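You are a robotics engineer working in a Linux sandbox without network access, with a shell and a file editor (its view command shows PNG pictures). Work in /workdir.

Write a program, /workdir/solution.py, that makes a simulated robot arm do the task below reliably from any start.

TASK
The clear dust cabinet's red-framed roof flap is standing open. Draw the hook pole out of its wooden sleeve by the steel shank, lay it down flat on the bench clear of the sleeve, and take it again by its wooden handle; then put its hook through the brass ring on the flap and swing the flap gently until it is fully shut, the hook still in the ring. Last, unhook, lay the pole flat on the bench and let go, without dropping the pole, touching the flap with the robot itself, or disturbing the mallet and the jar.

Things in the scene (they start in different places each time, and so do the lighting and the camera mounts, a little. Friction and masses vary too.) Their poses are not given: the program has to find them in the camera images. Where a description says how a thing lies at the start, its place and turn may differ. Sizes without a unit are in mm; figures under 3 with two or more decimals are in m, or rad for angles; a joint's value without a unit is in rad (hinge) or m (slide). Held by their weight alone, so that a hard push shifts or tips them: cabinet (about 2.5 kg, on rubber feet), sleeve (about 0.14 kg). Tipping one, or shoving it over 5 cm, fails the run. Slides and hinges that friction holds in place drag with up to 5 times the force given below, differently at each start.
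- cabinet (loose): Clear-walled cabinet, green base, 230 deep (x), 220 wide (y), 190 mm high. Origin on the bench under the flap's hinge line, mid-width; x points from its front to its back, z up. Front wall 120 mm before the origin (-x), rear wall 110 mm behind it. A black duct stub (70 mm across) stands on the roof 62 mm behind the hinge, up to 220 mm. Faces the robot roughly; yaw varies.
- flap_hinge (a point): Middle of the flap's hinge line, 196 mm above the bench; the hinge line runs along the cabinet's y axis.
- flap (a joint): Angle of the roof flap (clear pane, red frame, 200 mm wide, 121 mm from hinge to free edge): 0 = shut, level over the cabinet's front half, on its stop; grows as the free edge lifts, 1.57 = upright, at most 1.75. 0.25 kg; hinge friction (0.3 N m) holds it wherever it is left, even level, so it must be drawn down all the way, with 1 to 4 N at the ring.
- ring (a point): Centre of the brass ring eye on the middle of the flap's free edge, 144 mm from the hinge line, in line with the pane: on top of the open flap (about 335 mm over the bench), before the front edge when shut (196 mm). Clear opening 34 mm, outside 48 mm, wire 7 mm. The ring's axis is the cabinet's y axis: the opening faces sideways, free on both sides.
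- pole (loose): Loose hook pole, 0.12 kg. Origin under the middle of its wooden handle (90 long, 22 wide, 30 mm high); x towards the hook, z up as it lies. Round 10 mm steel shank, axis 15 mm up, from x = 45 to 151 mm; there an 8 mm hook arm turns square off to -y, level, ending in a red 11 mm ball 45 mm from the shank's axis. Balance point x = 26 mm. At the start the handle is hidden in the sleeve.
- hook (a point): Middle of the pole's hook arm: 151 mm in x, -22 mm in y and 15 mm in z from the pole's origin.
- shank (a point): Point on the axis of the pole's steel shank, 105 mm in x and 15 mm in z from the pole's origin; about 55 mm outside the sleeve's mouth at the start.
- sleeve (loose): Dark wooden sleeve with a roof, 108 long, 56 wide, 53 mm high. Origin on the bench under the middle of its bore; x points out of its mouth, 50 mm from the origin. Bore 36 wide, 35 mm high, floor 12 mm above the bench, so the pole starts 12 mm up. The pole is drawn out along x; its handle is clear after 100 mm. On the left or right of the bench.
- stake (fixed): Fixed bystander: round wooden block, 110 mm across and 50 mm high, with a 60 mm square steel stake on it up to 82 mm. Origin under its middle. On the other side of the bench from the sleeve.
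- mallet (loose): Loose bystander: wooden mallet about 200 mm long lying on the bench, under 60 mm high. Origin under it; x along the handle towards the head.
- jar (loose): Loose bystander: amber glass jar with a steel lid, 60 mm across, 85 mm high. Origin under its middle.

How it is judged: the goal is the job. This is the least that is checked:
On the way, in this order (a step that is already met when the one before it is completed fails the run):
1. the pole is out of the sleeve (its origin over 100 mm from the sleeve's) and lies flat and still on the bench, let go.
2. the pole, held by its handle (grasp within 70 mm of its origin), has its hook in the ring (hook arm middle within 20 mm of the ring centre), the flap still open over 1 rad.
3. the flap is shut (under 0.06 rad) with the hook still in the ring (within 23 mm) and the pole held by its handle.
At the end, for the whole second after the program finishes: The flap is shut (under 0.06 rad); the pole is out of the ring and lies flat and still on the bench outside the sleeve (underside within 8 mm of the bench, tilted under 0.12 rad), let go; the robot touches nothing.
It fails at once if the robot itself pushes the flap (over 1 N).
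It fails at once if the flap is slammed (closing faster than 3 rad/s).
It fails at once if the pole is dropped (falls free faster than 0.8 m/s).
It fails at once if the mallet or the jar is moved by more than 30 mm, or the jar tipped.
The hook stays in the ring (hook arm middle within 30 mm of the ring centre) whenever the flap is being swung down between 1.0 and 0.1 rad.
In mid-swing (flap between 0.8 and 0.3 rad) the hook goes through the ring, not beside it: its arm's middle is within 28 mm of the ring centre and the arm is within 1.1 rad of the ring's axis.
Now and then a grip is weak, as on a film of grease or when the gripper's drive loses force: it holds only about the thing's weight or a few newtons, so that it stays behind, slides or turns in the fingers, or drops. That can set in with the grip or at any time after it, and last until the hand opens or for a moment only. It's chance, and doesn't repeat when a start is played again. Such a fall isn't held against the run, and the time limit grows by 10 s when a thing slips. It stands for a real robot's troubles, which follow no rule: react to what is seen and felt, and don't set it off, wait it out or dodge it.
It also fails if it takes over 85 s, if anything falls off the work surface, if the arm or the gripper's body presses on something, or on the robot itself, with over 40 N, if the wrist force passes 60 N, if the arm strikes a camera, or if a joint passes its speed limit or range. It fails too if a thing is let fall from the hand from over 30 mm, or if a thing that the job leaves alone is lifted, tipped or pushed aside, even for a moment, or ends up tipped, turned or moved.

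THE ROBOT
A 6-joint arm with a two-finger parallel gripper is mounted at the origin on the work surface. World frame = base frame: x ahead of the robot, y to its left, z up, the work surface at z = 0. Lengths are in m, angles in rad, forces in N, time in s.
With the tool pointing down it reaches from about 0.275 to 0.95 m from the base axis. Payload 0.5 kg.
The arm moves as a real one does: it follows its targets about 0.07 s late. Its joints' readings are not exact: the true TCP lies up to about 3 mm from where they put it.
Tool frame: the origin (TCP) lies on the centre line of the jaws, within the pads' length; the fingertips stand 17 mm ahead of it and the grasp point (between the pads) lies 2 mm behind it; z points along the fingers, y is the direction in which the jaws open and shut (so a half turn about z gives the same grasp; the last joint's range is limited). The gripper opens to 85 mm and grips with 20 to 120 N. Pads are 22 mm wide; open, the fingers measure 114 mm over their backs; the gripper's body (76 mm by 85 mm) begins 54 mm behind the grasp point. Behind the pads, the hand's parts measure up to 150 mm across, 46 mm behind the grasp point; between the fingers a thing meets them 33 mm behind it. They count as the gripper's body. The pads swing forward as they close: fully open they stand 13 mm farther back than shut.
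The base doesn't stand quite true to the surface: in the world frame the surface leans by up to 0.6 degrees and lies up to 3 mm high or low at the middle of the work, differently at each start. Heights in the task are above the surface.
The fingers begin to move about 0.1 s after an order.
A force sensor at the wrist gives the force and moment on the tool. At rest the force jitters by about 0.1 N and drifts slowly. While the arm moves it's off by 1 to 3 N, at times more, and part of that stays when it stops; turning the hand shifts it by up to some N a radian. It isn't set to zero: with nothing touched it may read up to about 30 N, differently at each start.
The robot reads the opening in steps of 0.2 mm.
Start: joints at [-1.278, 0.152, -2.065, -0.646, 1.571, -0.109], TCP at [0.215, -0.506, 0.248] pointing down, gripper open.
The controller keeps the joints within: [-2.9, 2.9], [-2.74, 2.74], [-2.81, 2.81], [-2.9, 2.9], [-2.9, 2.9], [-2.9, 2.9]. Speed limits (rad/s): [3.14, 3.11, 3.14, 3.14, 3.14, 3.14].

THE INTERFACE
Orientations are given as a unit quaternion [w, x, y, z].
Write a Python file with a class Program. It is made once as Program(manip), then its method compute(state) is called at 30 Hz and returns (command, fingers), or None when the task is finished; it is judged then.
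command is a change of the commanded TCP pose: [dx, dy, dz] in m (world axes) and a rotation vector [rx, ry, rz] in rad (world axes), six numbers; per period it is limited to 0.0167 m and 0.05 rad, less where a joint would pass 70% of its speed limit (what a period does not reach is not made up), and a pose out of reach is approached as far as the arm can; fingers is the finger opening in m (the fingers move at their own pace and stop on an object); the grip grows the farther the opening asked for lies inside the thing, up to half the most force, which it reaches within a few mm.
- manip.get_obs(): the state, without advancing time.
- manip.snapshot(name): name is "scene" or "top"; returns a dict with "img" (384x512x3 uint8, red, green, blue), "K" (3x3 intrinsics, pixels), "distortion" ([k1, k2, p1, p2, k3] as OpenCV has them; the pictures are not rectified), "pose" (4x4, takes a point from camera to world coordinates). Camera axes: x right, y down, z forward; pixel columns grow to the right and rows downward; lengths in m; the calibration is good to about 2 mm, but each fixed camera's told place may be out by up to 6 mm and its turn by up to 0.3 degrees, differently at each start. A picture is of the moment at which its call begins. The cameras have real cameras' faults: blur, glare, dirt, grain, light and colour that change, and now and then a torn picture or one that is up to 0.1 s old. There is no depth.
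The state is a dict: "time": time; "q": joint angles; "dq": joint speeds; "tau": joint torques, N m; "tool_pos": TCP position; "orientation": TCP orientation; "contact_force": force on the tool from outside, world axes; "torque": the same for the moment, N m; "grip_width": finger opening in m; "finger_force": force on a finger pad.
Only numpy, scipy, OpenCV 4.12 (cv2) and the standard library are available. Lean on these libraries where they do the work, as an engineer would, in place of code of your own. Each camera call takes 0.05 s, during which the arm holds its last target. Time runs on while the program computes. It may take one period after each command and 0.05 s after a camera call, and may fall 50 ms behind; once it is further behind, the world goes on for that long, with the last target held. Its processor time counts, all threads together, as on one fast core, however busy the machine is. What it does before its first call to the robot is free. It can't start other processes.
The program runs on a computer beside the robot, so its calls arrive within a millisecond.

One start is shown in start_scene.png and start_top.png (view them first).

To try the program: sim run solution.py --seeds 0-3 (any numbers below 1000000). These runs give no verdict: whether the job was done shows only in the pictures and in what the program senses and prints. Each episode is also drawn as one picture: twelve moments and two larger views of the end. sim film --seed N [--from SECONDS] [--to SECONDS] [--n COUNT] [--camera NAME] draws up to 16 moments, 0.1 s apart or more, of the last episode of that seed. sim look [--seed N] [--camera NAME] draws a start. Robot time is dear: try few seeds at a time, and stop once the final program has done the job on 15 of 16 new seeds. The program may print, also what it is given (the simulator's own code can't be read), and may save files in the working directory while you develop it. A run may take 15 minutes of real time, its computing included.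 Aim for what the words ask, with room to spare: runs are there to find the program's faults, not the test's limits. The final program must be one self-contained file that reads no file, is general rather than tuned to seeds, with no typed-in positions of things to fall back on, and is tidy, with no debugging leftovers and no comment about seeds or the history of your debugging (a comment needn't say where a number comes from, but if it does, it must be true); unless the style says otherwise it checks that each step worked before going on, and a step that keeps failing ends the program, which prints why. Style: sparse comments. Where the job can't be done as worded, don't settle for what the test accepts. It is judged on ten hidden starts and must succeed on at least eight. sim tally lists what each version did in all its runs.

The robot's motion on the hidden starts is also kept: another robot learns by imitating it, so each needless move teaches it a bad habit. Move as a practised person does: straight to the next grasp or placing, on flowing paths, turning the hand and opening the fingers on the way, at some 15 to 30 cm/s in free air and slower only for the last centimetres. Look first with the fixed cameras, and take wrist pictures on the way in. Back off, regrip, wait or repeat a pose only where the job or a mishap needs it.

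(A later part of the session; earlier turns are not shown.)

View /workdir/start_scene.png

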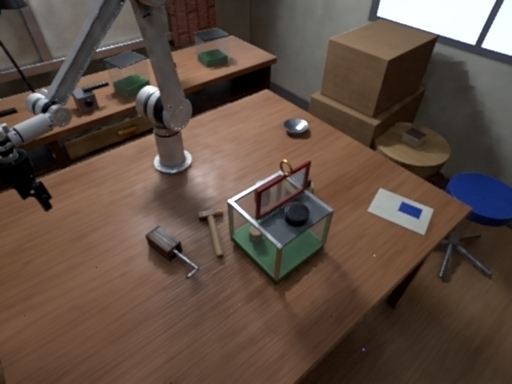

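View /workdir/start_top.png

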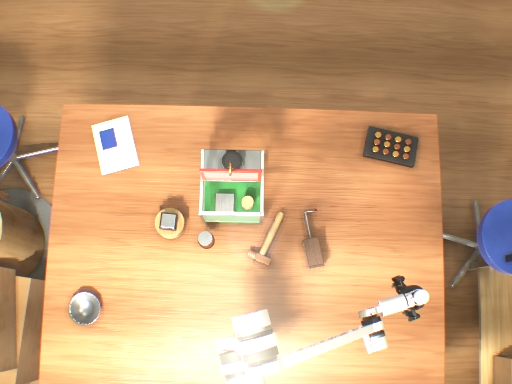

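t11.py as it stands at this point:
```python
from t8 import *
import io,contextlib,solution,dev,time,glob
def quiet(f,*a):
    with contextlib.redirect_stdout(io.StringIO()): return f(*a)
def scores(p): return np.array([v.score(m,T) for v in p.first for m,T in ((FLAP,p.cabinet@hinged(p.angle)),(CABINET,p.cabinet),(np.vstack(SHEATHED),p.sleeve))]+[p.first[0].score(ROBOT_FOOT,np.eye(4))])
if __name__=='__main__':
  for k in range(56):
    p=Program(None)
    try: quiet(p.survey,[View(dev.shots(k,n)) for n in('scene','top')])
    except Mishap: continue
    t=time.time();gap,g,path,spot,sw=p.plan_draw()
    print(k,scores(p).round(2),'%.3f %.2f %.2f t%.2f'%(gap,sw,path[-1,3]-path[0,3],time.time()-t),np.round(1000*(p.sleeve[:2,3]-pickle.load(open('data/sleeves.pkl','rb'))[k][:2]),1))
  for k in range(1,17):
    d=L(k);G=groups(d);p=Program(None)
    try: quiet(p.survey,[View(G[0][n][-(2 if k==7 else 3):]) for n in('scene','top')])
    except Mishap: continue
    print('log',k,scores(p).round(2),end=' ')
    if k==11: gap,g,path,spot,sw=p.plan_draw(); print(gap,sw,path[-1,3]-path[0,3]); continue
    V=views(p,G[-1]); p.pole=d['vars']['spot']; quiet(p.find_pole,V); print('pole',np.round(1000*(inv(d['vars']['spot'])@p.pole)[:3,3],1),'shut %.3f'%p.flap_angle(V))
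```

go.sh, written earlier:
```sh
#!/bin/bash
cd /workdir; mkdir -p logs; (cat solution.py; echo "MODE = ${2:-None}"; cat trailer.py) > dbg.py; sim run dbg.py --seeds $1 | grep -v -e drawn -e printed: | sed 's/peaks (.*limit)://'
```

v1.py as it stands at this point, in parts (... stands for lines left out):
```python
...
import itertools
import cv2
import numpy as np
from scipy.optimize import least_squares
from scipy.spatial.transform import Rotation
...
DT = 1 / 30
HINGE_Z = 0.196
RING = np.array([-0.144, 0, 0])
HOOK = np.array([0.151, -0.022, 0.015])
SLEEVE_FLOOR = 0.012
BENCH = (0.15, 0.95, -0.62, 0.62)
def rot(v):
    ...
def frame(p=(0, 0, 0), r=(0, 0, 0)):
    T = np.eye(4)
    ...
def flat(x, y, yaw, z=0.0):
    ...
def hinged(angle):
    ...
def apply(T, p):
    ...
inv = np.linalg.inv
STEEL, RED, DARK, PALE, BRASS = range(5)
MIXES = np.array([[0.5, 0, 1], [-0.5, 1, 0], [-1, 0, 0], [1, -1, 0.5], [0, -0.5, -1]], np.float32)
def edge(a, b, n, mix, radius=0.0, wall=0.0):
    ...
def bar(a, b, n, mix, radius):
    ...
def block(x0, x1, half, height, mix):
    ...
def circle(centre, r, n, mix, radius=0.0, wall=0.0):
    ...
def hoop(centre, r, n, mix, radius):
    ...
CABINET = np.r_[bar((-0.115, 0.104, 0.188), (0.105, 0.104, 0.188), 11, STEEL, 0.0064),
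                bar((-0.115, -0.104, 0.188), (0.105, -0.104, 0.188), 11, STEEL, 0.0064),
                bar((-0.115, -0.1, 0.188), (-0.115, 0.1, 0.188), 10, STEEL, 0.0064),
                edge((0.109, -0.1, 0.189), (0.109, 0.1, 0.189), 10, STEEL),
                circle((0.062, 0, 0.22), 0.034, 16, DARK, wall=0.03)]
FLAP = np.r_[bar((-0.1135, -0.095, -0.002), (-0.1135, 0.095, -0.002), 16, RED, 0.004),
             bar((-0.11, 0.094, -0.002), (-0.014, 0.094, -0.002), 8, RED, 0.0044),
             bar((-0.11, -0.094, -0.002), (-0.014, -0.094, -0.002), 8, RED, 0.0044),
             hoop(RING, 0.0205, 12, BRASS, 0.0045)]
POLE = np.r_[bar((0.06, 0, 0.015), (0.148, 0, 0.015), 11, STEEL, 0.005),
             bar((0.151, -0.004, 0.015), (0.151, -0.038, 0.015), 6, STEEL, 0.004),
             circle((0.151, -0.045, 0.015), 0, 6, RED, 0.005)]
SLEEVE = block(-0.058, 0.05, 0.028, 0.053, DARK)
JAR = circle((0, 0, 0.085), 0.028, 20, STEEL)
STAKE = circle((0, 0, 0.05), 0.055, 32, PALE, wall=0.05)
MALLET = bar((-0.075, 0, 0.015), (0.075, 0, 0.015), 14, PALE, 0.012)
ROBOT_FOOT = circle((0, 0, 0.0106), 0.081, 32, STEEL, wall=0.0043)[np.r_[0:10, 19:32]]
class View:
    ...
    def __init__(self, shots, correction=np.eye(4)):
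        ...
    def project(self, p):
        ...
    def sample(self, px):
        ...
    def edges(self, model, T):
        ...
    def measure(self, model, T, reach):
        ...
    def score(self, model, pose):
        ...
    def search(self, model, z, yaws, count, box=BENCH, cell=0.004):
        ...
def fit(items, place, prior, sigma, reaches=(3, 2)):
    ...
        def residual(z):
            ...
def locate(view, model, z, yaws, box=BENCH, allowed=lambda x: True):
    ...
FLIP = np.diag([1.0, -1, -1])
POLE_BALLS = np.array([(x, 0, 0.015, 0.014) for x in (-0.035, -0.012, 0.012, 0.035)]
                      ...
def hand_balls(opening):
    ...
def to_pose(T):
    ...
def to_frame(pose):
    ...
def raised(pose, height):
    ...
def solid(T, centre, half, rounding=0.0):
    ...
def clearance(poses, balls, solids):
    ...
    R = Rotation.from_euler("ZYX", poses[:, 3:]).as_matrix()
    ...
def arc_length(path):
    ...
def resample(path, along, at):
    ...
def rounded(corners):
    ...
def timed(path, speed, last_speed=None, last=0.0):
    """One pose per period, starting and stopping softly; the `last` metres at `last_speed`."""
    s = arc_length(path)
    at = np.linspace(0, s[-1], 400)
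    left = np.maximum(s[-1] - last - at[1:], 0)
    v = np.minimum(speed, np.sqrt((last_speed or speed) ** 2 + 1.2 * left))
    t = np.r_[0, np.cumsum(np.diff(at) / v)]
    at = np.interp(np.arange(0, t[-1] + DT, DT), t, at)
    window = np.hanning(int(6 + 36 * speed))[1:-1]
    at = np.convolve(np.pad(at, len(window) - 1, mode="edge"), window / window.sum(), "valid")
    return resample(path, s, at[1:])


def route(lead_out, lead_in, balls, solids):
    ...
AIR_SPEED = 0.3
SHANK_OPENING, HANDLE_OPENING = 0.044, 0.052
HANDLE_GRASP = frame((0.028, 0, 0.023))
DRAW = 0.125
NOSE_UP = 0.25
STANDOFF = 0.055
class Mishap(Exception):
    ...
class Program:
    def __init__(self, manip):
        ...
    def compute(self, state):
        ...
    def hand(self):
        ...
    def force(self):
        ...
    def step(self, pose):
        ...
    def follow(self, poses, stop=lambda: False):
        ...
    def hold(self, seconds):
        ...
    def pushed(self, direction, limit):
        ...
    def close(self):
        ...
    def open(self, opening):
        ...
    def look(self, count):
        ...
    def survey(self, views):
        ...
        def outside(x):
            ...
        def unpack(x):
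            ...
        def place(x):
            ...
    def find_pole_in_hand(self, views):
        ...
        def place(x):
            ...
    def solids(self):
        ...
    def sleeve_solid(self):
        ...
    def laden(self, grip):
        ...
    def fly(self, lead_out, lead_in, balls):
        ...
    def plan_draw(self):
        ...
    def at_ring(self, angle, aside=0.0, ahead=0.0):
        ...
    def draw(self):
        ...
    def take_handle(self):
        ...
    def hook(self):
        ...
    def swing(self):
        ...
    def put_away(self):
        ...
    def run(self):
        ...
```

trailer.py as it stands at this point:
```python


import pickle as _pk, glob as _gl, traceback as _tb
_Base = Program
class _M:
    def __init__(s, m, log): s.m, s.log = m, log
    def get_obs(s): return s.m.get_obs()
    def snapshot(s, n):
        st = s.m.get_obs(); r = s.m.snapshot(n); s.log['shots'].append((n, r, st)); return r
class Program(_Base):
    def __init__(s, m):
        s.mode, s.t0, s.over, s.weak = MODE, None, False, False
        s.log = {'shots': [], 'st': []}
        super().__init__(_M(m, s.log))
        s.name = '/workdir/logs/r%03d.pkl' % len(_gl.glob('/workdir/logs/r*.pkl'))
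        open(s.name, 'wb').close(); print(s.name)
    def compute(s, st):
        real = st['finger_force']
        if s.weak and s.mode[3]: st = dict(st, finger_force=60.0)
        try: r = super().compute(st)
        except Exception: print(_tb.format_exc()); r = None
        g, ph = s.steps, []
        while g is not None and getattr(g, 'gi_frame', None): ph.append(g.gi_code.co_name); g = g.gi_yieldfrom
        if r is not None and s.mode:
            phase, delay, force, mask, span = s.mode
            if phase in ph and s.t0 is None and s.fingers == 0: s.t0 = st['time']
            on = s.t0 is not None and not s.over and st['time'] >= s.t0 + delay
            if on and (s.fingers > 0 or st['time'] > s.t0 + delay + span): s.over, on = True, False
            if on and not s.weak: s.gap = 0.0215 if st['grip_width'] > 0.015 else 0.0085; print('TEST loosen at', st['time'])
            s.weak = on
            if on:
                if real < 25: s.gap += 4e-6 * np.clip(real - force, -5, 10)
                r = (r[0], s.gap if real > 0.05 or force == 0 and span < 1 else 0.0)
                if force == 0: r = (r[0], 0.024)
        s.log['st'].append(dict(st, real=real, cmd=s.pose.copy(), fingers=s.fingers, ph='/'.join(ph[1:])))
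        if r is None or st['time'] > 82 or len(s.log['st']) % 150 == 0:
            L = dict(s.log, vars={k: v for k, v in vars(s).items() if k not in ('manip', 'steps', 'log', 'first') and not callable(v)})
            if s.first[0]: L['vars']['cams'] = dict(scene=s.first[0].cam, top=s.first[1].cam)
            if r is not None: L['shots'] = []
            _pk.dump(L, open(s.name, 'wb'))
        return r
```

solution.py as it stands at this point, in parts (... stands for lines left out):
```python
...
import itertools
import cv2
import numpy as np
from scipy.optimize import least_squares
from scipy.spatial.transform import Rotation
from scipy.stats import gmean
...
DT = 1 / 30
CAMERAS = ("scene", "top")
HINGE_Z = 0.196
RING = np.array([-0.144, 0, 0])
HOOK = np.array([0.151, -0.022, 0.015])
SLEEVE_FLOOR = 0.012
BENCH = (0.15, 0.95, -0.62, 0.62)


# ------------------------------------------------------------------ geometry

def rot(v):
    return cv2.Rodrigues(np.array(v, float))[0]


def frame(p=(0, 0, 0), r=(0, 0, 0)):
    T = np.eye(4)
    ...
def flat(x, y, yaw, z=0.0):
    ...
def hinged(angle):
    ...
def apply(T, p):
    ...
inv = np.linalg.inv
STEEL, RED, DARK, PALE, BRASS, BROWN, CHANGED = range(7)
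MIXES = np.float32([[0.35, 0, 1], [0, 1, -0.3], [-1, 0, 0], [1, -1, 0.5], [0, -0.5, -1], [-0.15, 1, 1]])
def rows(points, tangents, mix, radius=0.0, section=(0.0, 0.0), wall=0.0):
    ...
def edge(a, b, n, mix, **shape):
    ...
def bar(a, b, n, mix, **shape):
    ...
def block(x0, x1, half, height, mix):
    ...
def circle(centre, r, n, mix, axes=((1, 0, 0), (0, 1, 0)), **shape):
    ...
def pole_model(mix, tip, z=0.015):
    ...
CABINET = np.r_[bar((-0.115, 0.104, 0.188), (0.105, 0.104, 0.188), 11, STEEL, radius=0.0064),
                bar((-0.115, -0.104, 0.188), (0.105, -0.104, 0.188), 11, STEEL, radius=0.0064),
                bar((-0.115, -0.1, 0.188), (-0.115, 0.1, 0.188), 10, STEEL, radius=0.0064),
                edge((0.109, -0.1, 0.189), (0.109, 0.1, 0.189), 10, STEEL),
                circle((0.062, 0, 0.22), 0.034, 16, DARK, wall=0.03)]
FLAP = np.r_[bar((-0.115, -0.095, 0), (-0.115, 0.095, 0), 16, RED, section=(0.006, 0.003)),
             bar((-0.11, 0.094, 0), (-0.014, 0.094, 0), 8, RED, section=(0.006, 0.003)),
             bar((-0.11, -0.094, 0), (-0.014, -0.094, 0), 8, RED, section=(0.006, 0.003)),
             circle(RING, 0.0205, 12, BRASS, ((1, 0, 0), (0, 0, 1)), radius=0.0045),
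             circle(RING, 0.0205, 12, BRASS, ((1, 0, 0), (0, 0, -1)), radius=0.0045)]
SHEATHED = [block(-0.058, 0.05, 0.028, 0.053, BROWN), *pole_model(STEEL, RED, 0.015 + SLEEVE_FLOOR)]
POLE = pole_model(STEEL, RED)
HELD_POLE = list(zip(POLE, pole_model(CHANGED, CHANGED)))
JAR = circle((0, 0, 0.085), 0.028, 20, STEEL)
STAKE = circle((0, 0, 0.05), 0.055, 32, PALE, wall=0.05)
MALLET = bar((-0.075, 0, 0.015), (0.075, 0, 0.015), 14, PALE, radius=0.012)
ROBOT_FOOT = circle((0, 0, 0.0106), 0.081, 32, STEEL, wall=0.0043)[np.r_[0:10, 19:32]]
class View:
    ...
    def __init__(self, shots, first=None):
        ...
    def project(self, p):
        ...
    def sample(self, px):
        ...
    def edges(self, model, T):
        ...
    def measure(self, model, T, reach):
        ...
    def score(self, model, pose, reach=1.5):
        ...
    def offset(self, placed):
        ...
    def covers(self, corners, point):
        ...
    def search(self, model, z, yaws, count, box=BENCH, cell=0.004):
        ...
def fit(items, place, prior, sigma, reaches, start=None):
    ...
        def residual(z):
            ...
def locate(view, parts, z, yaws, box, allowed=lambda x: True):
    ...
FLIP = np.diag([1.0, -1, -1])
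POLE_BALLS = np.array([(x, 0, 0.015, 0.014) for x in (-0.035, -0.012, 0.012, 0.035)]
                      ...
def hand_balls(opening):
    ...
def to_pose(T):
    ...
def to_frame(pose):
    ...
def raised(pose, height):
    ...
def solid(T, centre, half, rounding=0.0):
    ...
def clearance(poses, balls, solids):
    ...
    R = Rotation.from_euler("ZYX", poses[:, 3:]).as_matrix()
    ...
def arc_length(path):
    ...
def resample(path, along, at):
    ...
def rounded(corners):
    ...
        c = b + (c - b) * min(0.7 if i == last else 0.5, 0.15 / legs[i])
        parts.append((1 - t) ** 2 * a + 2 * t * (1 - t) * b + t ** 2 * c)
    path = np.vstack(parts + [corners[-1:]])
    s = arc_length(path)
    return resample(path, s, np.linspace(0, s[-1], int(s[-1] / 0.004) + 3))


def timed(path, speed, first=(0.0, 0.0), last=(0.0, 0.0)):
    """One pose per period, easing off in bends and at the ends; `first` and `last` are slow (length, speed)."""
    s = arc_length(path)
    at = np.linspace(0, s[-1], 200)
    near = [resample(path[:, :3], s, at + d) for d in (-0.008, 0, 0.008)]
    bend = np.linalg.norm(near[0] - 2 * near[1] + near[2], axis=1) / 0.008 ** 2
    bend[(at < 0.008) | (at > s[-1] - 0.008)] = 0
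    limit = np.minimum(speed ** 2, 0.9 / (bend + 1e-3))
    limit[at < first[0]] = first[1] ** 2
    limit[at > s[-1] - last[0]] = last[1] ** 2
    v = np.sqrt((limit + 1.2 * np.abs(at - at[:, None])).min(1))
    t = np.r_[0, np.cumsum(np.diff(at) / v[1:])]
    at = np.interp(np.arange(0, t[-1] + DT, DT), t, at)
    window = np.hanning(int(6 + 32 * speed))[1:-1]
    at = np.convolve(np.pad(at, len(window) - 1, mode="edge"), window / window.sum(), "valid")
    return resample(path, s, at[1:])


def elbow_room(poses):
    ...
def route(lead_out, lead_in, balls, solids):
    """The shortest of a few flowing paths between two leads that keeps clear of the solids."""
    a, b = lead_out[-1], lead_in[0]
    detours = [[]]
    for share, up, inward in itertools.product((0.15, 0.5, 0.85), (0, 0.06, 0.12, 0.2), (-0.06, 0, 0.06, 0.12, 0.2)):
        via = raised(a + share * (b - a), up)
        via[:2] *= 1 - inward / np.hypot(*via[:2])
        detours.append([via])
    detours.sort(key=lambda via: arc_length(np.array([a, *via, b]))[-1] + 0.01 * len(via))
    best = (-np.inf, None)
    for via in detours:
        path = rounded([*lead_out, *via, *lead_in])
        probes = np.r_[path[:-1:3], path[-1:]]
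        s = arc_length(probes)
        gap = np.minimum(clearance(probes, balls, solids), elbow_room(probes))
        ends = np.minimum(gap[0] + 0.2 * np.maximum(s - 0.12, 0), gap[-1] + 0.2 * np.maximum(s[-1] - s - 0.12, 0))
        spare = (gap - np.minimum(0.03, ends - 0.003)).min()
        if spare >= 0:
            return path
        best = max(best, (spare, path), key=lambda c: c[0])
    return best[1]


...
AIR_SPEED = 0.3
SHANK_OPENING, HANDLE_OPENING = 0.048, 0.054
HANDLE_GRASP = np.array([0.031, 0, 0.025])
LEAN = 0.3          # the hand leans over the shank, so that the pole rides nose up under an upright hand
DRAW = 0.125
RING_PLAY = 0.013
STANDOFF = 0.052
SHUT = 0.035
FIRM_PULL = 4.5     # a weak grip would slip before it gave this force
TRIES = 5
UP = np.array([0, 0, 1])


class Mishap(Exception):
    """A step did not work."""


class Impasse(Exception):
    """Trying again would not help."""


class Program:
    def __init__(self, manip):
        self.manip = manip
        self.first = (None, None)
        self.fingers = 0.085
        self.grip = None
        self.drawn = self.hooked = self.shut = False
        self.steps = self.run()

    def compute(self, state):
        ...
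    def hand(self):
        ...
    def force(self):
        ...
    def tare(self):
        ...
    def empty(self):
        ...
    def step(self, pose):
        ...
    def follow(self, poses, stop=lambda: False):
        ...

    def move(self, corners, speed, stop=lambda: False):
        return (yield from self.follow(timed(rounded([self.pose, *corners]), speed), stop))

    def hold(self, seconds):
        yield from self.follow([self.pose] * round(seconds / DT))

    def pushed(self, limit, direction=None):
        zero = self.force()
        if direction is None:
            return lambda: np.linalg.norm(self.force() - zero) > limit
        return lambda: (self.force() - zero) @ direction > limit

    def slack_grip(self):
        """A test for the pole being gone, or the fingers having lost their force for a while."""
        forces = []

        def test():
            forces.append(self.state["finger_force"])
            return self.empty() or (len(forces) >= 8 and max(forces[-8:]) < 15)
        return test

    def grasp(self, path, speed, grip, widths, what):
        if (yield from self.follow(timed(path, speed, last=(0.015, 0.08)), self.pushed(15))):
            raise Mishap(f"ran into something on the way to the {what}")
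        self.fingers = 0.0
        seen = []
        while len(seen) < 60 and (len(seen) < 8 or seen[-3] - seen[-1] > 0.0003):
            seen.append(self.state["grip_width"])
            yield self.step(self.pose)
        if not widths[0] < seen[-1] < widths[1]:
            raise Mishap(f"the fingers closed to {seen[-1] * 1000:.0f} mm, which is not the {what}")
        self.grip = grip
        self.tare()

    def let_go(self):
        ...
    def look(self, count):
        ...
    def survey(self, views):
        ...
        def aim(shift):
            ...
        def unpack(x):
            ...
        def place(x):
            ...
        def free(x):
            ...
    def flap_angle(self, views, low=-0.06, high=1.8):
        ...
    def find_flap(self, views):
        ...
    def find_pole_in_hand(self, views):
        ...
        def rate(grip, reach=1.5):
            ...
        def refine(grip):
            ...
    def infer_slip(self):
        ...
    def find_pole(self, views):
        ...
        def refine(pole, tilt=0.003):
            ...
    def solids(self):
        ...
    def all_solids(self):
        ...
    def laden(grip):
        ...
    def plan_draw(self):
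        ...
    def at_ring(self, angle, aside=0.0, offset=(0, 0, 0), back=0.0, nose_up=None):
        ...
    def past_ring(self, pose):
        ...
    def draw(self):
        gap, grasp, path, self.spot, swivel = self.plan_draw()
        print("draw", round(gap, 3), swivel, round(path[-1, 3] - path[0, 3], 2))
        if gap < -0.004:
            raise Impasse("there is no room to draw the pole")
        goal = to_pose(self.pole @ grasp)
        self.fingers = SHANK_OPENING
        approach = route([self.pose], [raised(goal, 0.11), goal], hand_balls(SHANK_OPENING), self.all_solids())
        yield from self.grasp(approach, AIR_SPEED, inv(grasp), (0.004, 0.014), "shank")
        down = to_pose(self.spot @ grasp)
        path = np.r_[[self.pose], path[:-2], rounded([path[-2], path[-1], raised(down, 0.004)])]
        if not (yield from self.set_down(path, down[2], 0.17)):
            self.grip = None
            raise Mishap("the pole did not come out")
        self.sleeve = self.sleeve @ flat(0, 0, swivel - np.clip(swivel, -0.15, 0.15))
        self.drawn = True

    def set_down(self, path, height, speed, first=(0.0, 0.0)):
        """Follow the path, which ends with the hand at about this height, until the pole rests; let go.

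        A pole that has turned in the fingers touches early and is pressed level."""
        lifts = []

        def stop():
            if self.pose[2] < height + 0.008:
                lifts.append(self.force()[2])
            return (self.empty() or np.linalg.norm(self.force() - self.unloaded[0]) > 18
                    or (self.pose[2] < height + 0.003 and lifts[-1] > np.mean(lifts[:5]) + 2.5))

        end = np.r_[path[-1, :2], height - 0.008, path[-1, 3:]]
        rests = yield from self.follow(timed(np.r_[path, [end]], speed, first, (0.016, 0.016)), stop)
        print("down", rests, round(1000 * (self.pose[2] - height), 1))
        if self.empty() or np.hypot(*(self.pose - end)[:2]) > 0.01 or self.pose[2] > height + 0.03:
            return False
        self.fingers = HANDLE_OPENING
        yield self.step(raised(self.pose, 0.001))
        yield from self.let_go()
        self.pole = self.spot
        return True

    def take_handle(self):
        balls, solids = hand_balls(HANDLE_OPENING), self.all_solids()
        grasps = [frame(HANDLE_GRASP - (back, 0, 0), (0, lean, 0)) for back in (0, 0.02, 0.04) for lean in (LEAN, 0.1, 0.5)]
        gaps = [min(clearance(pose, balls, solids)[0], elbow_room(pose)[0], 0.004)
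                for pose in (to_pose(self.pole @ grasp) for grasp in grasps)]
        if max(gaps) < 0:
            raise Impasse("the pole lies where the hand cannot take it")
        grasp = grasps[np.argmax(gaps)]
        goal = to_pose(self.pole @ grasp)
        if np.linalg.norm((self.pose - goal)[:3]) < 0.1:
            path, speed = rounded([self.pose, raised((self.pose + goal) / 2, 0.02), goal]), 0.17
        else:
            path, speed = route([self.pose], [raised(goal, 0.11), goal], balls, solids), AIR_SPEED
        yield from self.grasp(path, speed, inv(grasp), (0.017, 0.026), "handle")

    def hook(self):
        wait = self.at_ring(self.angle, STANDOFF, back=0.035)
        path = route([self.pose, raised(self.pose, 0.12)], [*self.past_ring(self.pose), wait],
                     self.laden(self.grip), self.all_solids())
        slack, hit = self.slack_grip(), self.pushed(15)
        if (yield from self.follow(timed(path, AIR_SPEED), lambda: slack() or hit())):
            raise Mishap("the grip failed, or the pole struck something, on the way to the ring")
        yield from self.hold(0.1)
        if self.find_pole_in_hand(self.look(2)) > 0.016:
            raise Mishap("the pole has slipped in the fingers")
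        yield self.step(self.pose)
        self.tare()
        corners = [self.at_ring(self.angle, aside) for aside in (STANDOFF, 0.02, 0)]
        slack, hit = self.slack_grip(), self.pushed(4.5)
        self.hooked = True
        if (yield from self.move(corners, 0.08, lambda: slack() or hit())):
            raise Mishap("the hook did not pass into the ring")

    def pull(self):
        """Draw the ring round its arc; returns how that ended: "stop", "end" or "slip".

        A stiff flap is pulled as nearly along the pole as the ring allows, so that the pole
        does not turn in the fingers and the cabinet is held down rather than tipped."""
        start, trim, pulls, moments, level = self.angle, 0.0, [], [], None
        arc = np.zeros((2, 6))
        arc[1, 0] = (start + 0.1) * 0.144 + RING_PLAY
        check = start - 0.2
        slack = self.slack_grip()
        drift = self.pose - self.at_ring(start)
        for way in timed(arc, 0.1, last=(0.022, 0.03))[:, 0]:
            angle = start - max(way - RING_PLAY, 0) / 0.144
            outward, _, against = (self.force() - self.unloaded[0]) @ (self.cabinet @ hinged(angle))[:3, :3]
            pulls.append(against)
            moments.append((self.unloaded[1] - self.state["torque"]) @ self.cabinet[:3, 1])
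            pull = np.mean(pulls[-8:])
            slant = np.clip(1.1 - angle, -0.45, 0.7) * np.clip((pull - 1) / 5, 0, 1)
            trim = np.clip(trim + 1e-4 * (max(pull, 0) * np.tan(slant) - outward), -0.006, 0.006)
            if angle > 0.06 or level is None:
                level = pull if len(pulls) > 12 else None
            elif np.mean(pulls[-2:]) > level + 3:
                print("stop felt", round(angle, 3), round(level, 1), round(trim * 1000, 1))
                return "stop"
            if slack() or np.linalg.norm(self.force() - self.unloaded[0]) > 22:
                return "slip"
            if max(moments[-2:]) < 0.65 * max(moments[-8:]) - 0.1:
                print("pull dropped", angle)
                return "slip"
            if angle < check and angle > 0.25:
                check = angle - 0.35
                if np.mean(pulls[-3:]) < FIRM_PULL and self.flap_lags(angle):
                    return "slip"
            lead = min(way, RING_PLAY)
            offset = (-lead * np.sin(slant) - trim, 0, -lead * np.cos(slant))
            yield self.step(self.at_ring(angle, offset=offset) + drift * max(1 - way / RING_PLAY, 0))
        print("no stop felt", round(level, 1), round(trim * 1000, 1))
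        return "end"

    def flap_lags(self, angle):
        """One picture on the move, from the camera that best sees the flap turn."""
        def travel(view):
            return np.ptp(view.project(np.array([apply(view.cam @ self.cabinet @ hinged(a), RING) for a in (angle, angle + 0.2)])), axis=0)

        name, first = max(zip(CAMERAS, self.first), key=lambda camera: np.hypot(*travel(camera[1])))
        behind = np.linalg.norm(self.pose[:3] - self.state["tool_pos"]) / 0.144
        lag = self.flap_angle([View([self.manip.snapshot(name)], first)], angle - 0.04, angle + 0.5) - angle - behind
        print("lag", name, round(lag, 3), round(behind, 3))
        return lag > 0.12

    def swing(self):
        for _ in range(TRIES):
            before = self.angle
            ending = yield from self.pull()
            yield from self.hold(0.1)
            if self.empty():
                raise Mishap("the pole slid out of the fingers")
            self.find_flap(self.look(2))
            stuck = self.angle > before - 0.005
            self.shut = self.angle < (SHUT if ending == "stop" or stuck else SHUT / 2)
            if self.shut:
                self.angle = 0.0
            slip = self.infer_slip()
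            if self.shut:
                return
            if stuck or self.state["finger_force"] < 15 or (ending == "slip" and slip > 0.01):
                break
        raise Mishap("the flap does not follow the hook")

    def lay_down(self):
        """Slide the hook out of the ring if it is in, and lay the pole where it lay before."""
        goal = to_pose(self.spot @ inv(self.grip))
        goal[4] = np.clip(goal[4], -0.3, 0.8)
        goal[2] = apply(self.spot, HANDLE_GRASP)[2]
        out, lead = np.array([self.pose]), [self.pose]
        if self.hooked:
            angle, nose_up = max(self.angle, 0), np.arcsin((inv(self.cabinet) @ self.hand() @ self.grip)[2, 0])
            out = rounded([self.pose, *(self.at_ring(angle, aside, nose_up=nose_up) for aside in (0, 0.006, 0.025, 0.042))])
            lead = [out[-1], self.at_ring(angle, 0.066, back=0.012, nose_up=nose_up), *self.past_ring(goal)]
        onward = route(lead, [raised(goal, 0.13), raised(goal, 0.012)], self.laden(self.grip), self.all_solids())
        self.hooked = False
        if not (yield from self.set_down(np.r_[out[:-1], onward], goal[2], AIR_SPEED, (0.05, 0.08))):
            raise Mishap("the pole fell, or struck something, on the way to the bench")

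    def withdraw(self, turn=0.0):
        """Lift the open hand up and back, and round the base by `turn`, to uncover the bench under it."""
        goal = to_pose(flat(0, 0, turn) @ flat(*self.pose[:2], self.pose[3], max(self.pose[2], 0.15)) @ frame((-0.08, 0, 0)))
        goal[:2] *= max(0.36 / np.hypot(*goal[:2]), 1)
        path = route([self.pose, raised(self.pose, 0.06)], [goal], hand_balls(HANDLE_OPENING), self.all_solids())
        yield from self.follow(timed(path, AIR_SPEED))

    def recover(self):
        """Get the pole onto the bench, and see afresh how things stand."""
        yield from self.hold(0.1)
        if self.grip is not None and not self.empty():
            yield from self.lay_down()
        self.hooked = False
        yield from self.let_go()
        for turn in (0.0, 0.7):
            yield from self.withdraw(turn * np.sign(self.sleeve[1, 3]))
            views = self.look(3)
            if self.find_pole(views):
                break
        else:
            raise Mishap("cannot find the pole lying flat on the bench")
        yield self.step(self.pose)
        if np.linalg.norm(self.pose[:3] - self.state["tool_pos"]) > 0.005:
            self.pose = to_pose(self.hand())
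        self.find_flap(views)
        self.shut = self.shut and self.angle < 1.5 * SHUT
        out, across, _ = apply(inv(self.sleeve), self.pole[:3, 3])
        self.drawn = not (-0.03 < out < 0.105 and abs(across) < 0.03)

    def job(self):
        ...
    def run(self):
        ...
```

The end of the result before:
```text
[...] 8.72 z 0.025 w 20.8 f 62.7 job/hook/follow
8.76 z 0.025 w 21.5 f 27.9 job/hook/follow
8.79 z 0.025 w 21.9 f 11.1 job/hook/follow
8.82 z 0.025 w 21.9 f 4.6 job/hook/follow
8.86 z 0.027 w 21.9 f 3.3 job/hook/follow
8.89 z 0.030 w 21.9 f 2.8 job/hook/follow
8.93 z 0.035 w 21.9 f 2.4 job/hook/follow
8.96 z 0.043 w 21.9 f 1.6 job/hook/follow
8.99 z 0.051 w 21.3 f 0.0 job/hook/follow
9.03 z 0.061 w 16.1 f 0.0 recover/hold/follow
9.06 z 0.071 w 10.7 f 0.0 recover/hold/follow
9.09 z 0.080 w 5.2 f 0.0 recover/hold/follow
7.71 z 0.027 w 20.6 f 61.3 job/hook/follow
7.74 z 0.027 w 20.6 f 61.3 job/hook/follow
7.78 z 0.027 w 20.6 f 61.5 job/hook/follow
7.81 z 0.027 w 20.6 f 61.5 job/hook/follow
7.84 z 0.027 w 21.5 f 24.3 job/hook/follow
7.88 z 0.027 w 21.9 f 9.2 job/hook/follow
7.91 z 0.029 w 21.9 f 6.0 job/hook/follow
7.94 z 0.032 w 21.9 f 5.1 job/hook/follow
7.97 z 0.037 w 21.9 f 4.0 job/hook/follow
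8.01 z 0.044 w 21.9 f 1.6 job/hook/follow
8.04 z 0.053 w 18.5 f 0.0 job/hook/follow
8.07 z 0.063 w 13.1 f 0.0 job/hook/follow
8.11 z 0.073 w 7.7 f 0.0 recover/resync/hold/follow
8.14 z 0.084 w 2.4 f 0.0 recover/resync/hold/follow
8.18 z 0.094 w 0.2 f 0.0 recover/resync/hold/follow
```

```bash
cd /workdir; python3 plot.py 19 20 29; python3 - <<'E'
from t11 import *
p,G=prog(19); t=[]
for g in G[-3:]:
    print(g['st']['time'])
    t.append(np.vstack([cv2.resize(g['scene'][0]['img'][90:290,170:410,::-1],None,fx=3,fy=3,interpolation=cv2.INTER_CUBIC),cv2.resize(g['top'][0]['img'][120:280,140:332,::-1],None,fx=3.75,fy=3.75,interpolation=cv2.INTER_CUBIC)]))
cv2.imwrite('pics/z.png',np.hstack(t))
E
```

View /workdir/pics/z.png

```text
sleeve 0.7
18.1917
20.7917
25.6833
```

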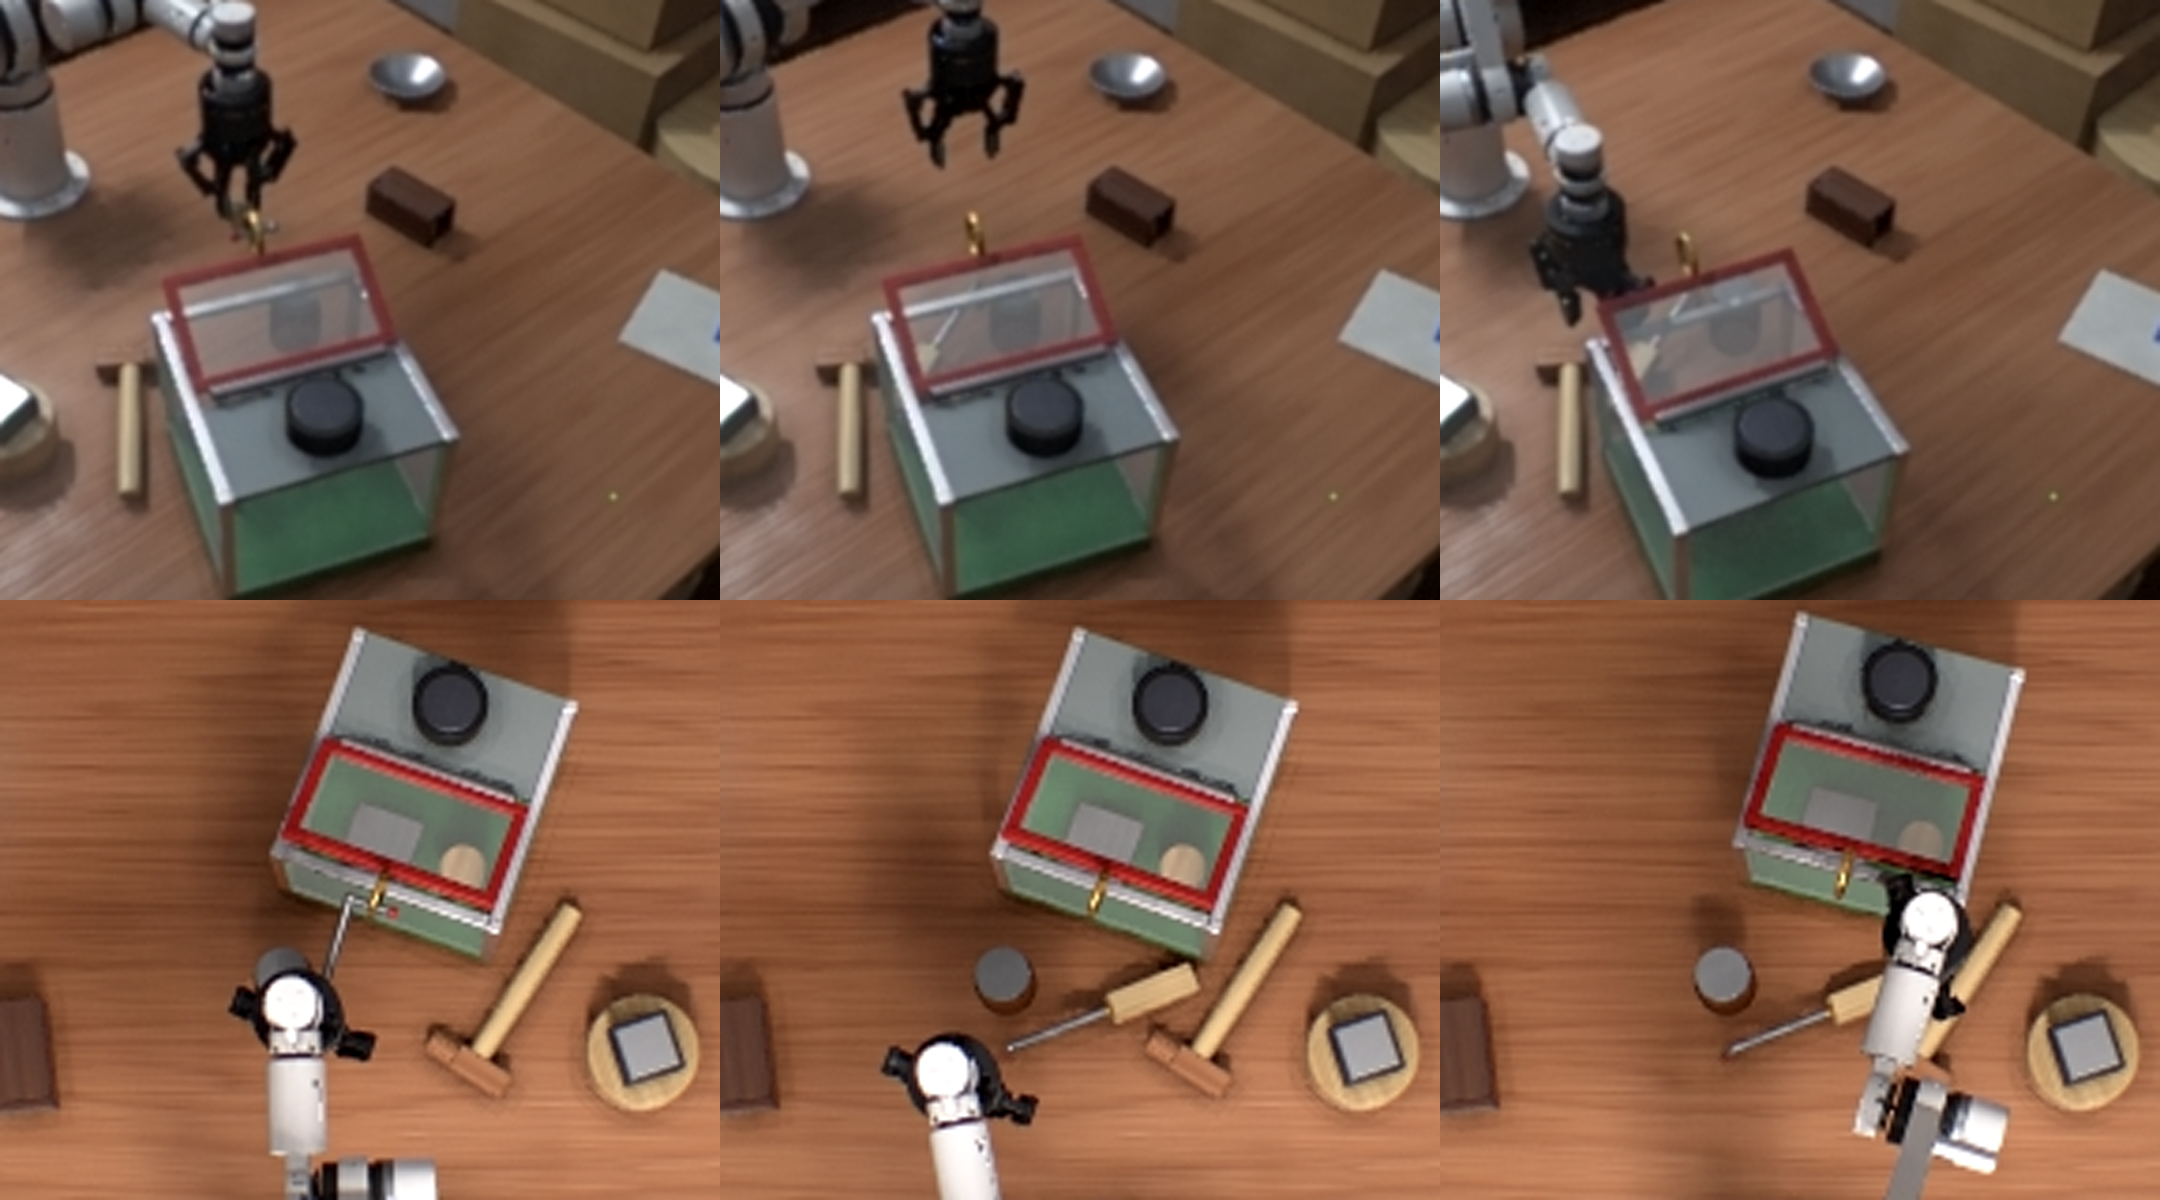

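```bash
cd /workdir; python3 - <<'E'
s=open('solution.py').read()
def rep(a,b):
    global s
    assert s.count(a)==1,(a,s.count(a)); s=s.replace(a,b)
def between(a,b,new):
    global s
    i=s.index(a); j=s.index(b,i); s=s[:i]+new+s[j:]
between("class Mishap","class Program","")
rep('''# ------------------------------------------------------------------ geometry
''','''class Mishap(Exception):
    """A step did not work."""


class Impasse(Exception):
    """Trying again would not help."""


# ------------------------------------------------------------------ geometry
''')
rep('''def timed(path, speed, first=(0.0, 0.0), last=(0.0, 0.0)):
    """One pose per period, easing off in bends and at the ends; `first` and `last` are slow (length, speed)."""''','''def timed(path, speed, first=(), last=()):
    """One pose per period, easing off in bends and at the ends; `first` and `last` list slow (length, speed)s."""''')
rep("at = np.linspace(0, s[-1], 200)","at = np.linspace(0, s[-1], 400)")
rep("    limit[at < first[0]] = first[1] ** 2\n    limit[at > s[-1] - last[0]] = last[1] ** 2\n","""    for way, stretches in ((at, first), (s[-1] - at, last)):
        for length, slow in stretches:
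            limit[way < length] = np.minimum(limit[way < length], slow ** 2)
""")
rep("last=(0.015, 0.08))","last=[(0.015, 0.08)])")
rep("last=(0.022, 0.03))","last=[(0.022, 0.03)])")
rep("AIR_SPEED, (0.05, 0.08))","AIR_SPEED, [(0.05, 0.08)])")
rep("    best = (-np.inf, None)\n","    best = (-np.inf, None, False)\n")
rep('''        best = max(best, (spare, path), key=lambda c: c[0])
    return best[1]''','''        best = max(best, (spare, path, gap.min() > min(0, gap[0] - 0.002)), key=lambda c: c[0])
    if not best[2]:
        raise Impasse("there is no clear way for the hand")
    return best[1]''')
between("    def slack_grip","    def grasp",'''    def slack(self):
        """Whether the pole is gone or the fingers have lost their force."""
        return self.empty() or self.state["finger_force"] < 25

''')
rep('''        slack, hit = self.slack_grip(), self.pushed(15)
        if (yield from self.follow(timed(path, AIR_SPEED), lambda: slack() or hit())):
            raise Mishap("the grip failed, or the pole struck something, on the way to the ring")
''','''        hit = self.pushed(18)
        if (yield from self.follow(timed(path, AIR_SPEED), lambda: self.slack() or hit())):
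            raise Mishap("the grip gave way" if self.slack() else "struck something on the way to the ring")
''')
rep("slack, hit = self.slack_grip(), self.pushed(4.5)","hit = self.pushed(4.5)")
rep("lambda: slack() or hit())):\n            raise Mishap(\"the hook","lambda: self.slack() or hit())):\n            raise Mishap(\"the hook")
rep("        slack = self.slack_grip()\n","")
rep("if slack() or np","if self.slack() or np")
rep('self.state["finger_force"] < 15 or','self.slack() or')
between("    def pushed","    def slack",'''    def pushed(self, limit):
        zero = self.force()
        return lambda: np.linalg.norm(self.force() - zero) > limit

''')
rep("UP = np.array([0, 0, 1])\n","")
rep('''            raise Mishap(f"the fingers closed''','''            self.grip = None
            raise Mishap(f"the fingers closed''')
between("    def set_down","    def take_handle",'''    def set_down(self, path, height, speed, first=()):
        """Follow the path, which ends with the hand at about this height, until the pole rests; let go."""
        lifts = []

        def blocked():
            return self.empty() or np.linalg.norm(self.force() - self.unloaded[0]) > 18

        def touches():
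            if self.pose[2] < height + 0.03:
                lifts.append(self.force()[2])
            return len(lifts) > 4 and lifts[-1] > np.median(lifts) + 3

        end = np.r_[path[-1, :2], height - 0.008, path[-1, 3:]]
        poses = timed(np.r_[path, [end]], speed, first, [(0.028, 0.045), (0.014, 0.016)])
        yield from self.follow(poses, lambda: blocked() or touches())
        if self.pose[2] < height + 0.035:
            # A pole that has turned in the fingers touches early, with one end, and is pressed level.
            yield from self.follow([raised(self.pose, -d) for d in np.arange(0, self.pose[2] - height - 0.003, 0.0005)], blocked)
        print("down", round(1000 * (self.pose[2] - height), 1))
        if self.empty() or np.hypot(*(self.pose - end)[:2]) > 0.01 or self.pose[2] > height + 0.025:
            return False
        self.fingers = HANDLE_OPENING
        yield self.step(raised(self.pose, 0.001))
        yield from self.let_go()
        return True

''')
rep('''        self.drawn = True
''','''        self.pole, self.drawn = self.spot, True
''')
between("    def lay_down","    def recover",'''    def lay_down(self):
        """Slide the hook out of the ring if it is in, and lay the pole where it lay before."""
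        barely_lifted = not self.hooked and np.linalg.norm(self.pose[:3] - apply(self.pole, HANDLE_GRASP)) < 0.06
        place = self.pole if barely_lifted else self.spot
        goal = to_pose(place @ inv(self.grip))
        goal[4] = np.clip(goal[4], -0.3, 0.8)
        goal[2] = apply(place, HANDLE_GRASP)[2]
        out, lead = np.array([self.pose]), [self.pose]
        if self.hooked:
            angle, nose_up = max(self.angle, 0), np.arcsin((inv(self.cabinet) @ self.hand() @ self.grip)[2, 0])
            out = rounded([self.pose, *(self.at_ring(angle, aside, nose_up=nose_up) for aside in (0, 0.006, 0.025, 0.042))])
            lead = [out[-1], self.at_ring(angle, 0.066, back=0.012, nose_up=nose_up), *self.past_ring(goal)]
        if barely_lifted:
            path = np.array([self.pose, np.r_[goal[:2], self.pose[2], goal[3:]]])
        else:
            path = np.r_[out[:-1], route(lead, [raised(goal, 0.13), raised(goal, 0.02)], self.laden(self.grip), self.all_solids())]
        first, self.hooked = [(0.05, 0.08)] * self.hooked, False
        if not (yield from self.set_down(path, goal[2], AIR_SPEED, first)):
            raise Mishap("the pole fell, or struck something, on the way to the bench")
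        self.pole = place

    def withdraw(self, turn=0.0):
        """Lift the open hand up and back, and round the base by `turn`, to uncover the bench under it."""
        balls, solids, goals = hand_balls(HANDLE_OPENING), self.all_solids(), []
        for height, inward in itertools.product((0.15, 0.22, 0.3, 0.4), (0, 0.08)):
            goal = to_pose(flat(0, 0, turn) @ flat(*self.pose[:2], self.pose[3], max(self.pose[2], height)) @ frame((-0.08, 0, 0)))
            goal[:2] *= max(np.hypot(*goal[:2]) - inward, 0.36) / np.hypot(*goal[:2])
            goals.append(goal)
        goal = max(goals, key=lambda goal: min(clearance(goal, balls, solids)[0], 0.025))
        path = route([self.pose, raised(self.pose, 0.06)], [goal], balls, solids)
        if (yield from self.follow(timed(path, AIR_SPEED), self.pushed(15))):
            raise Mishap("struck something while lifting the hand away")

''')
between("    def flap_lags","    def swing",'''    def flap_lags(self, angle):
        """A picture on the move from the camera that best sees the flap turn; the other must confirm a lag."""
        ring = np.array([apply(self.cabinet @ hinged(a), RING) for a in (angle, angle + 0.2)])
        cameras = sorted(zip(CAMERAS, self.first), key=lambda c: -np.hypot(*np.ptp(c[1].project(apply(c[1].cam, ring)), axis=0)))
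        behind = np.linalg.norm(self.pose[:3] - self.state["tool_pos"]) / 0.144
        for name, first in cameras:
            lag = self.flap_angle([View([self.manip.snapshot(name)], first)], angle - 0.04, angle + 0.5) - angle - behind
            print("lag", name, round(lag, 3), round(behind, 3))
            if lag < 0.11:
                return False
            behind = 0.02
        return True

''')
rep('''        yield from self.grasp(path, speed, inv(grasp), (0.017, 0.026), "handle")
''','''        yield from self.grasp(path, speed, inv(grasp), (0.017, 0.026), "handle")
''')
open('solution.py','w').write(s)
s=open('trailer.py').read()
rep("s.gap = 0.0215 if st['grip_width'] > 0.015 else 0.0085;","s.gap = (0.02203 if st['grip_width'] > 0.015 else 0.0096) - force / 38000;")
rep("if real < 25: s.gap += 4e-6 * np.clip(real - force, -5, 10)","if real < 25 and 'pull' not in ph: s.gap += 1.5e-6 * np.clip(real - force, -5, 10)")
open('trailer.py','w').write(s)
E
./go.sh 108 "('hook',0.1,4,1,99)";  ./go.sh 109 "('pull',0.9,4,0,99)"; ./go.sh 110 "('set_down',0.0,0,0,0.9)"
```

```text
seed 108: ran (18.57 s, 0.4 s of it while the program computed)
   {'wrist_N': 22.14, 'joint_speed': 0.39}
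    /workdir/logs/r020.pkl
    sleeve 0.76
    draw 0.088 0 0.0
    down -0.2
    TEST loosen at 8.4167
    in hand [-1.5 -2.1  1. ] 0.5
    pull dropped 1.0754109513087822
    flap 1.357 [-0.1  0.   0.9]
    slip [  8.2  -0.  -51.4] 0.012 37.0
    12.3 s: the flap does not follow the hook
    down 132.7
    14.4 s: the pole fell, or struck something, on the way to the bench
    down 99.4
    15.0 s: the pole fell, or struck something, on the way to the bench
    down 101.5
    15.2 s: the pole fell, or struck something, on the way to the bench
    pole 0.08 [-4.   0.7  0.2]
    found 0.63 [ 0.565 -0.049  0.002]
    flap 1.359 [-0.1  0.1  0.8]
    giving up: the pole lies where the hand cannot take it
1 run
seed 109: ran (35.18 s, 0.62 s of it while the program computed)
   {'wrist_N': 11.77, 'joint_speed': 0.35}
    /workdir/logs/r021.pkl
    sleeve 0.75
    draw 0.069 0 0.0
    down -1.3
    in hand [-1.5  2.9 -0.1] 0.44
    lag top 0.051 0.054
    TEST loosen at 11.9167
    flap 0.99 [-0.8  0.1  4.5]
    slip [ -0.3  -0.  -16.3] -0.002 1.3
    12.2 s: the flap does not follow the hook
    down -1.4
    pole 0.77 [-0.  -4.2 -0.2]
    found 0.77 [ 0.5   -0.293  0.001]
    flap 0.996 [-0.8  0.   4.3]
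    wide 0.4 0.41
    in hand [-1.1 -0.7  1. ] 0.4
    lag top 0.034 0.057
    lag top 0.017 0.045
    stop felt -0.031 2.6 -0.2
    flap 0.023 [-0.2  0.1  1.9]
    slip [ -0.7   0.  -12.9] 0.0 0.0
    down -0.5
    flap 0.014 [-0.4  0.2  1.8]
    pole 0.78 [ 0.1 -0.4 -0.3]
    found 0.78 [ 0.5   -0.289  0.001]
    done: the flap is shut and the pole lies on the bench
1 run
seed 110: ran (26.27 s, 0.65 s of it while the program computed)
   {'wrist_N': 5.93, 'joint_speed': 0.36}
    /workdir/logs/r022.pkl
    sleeve 0.77
    draw 0.002 0 -0.0
    TEST loosen at 4.9
    down 7.9
    6.1 s: the pole did not come out
    pole 0.22 [ 9.1 -1.   0.1]
    found 0.56 [ 0.451  0.25  -0.001]
    flap 1.349 [-0.1  0.1  0.6]
    draw 0.031 0 0.0
    down -1.1
    in hand [ 1.7  1.8 -0.8] 0.49
    lag scene 0.022 0.053
    lag top 0.012 0.043
    lag scene 0.045 0.045
    stop felt 0.019 1.7 1.1
    flap -0.009 [-0.1  0.1  0.9]
    slip [-2.5 -0.  -7.6] 0.0 0.0
    down -4.4
    flap -0.016 [-0.1  0.2  0.5]
    pole 0.79 [-1.8 -2.2  0.5]
    found 0.79 [ 0.517  0.235 -0.001]
    done: the flap is shut and the pole lies on the bench
1 run
```

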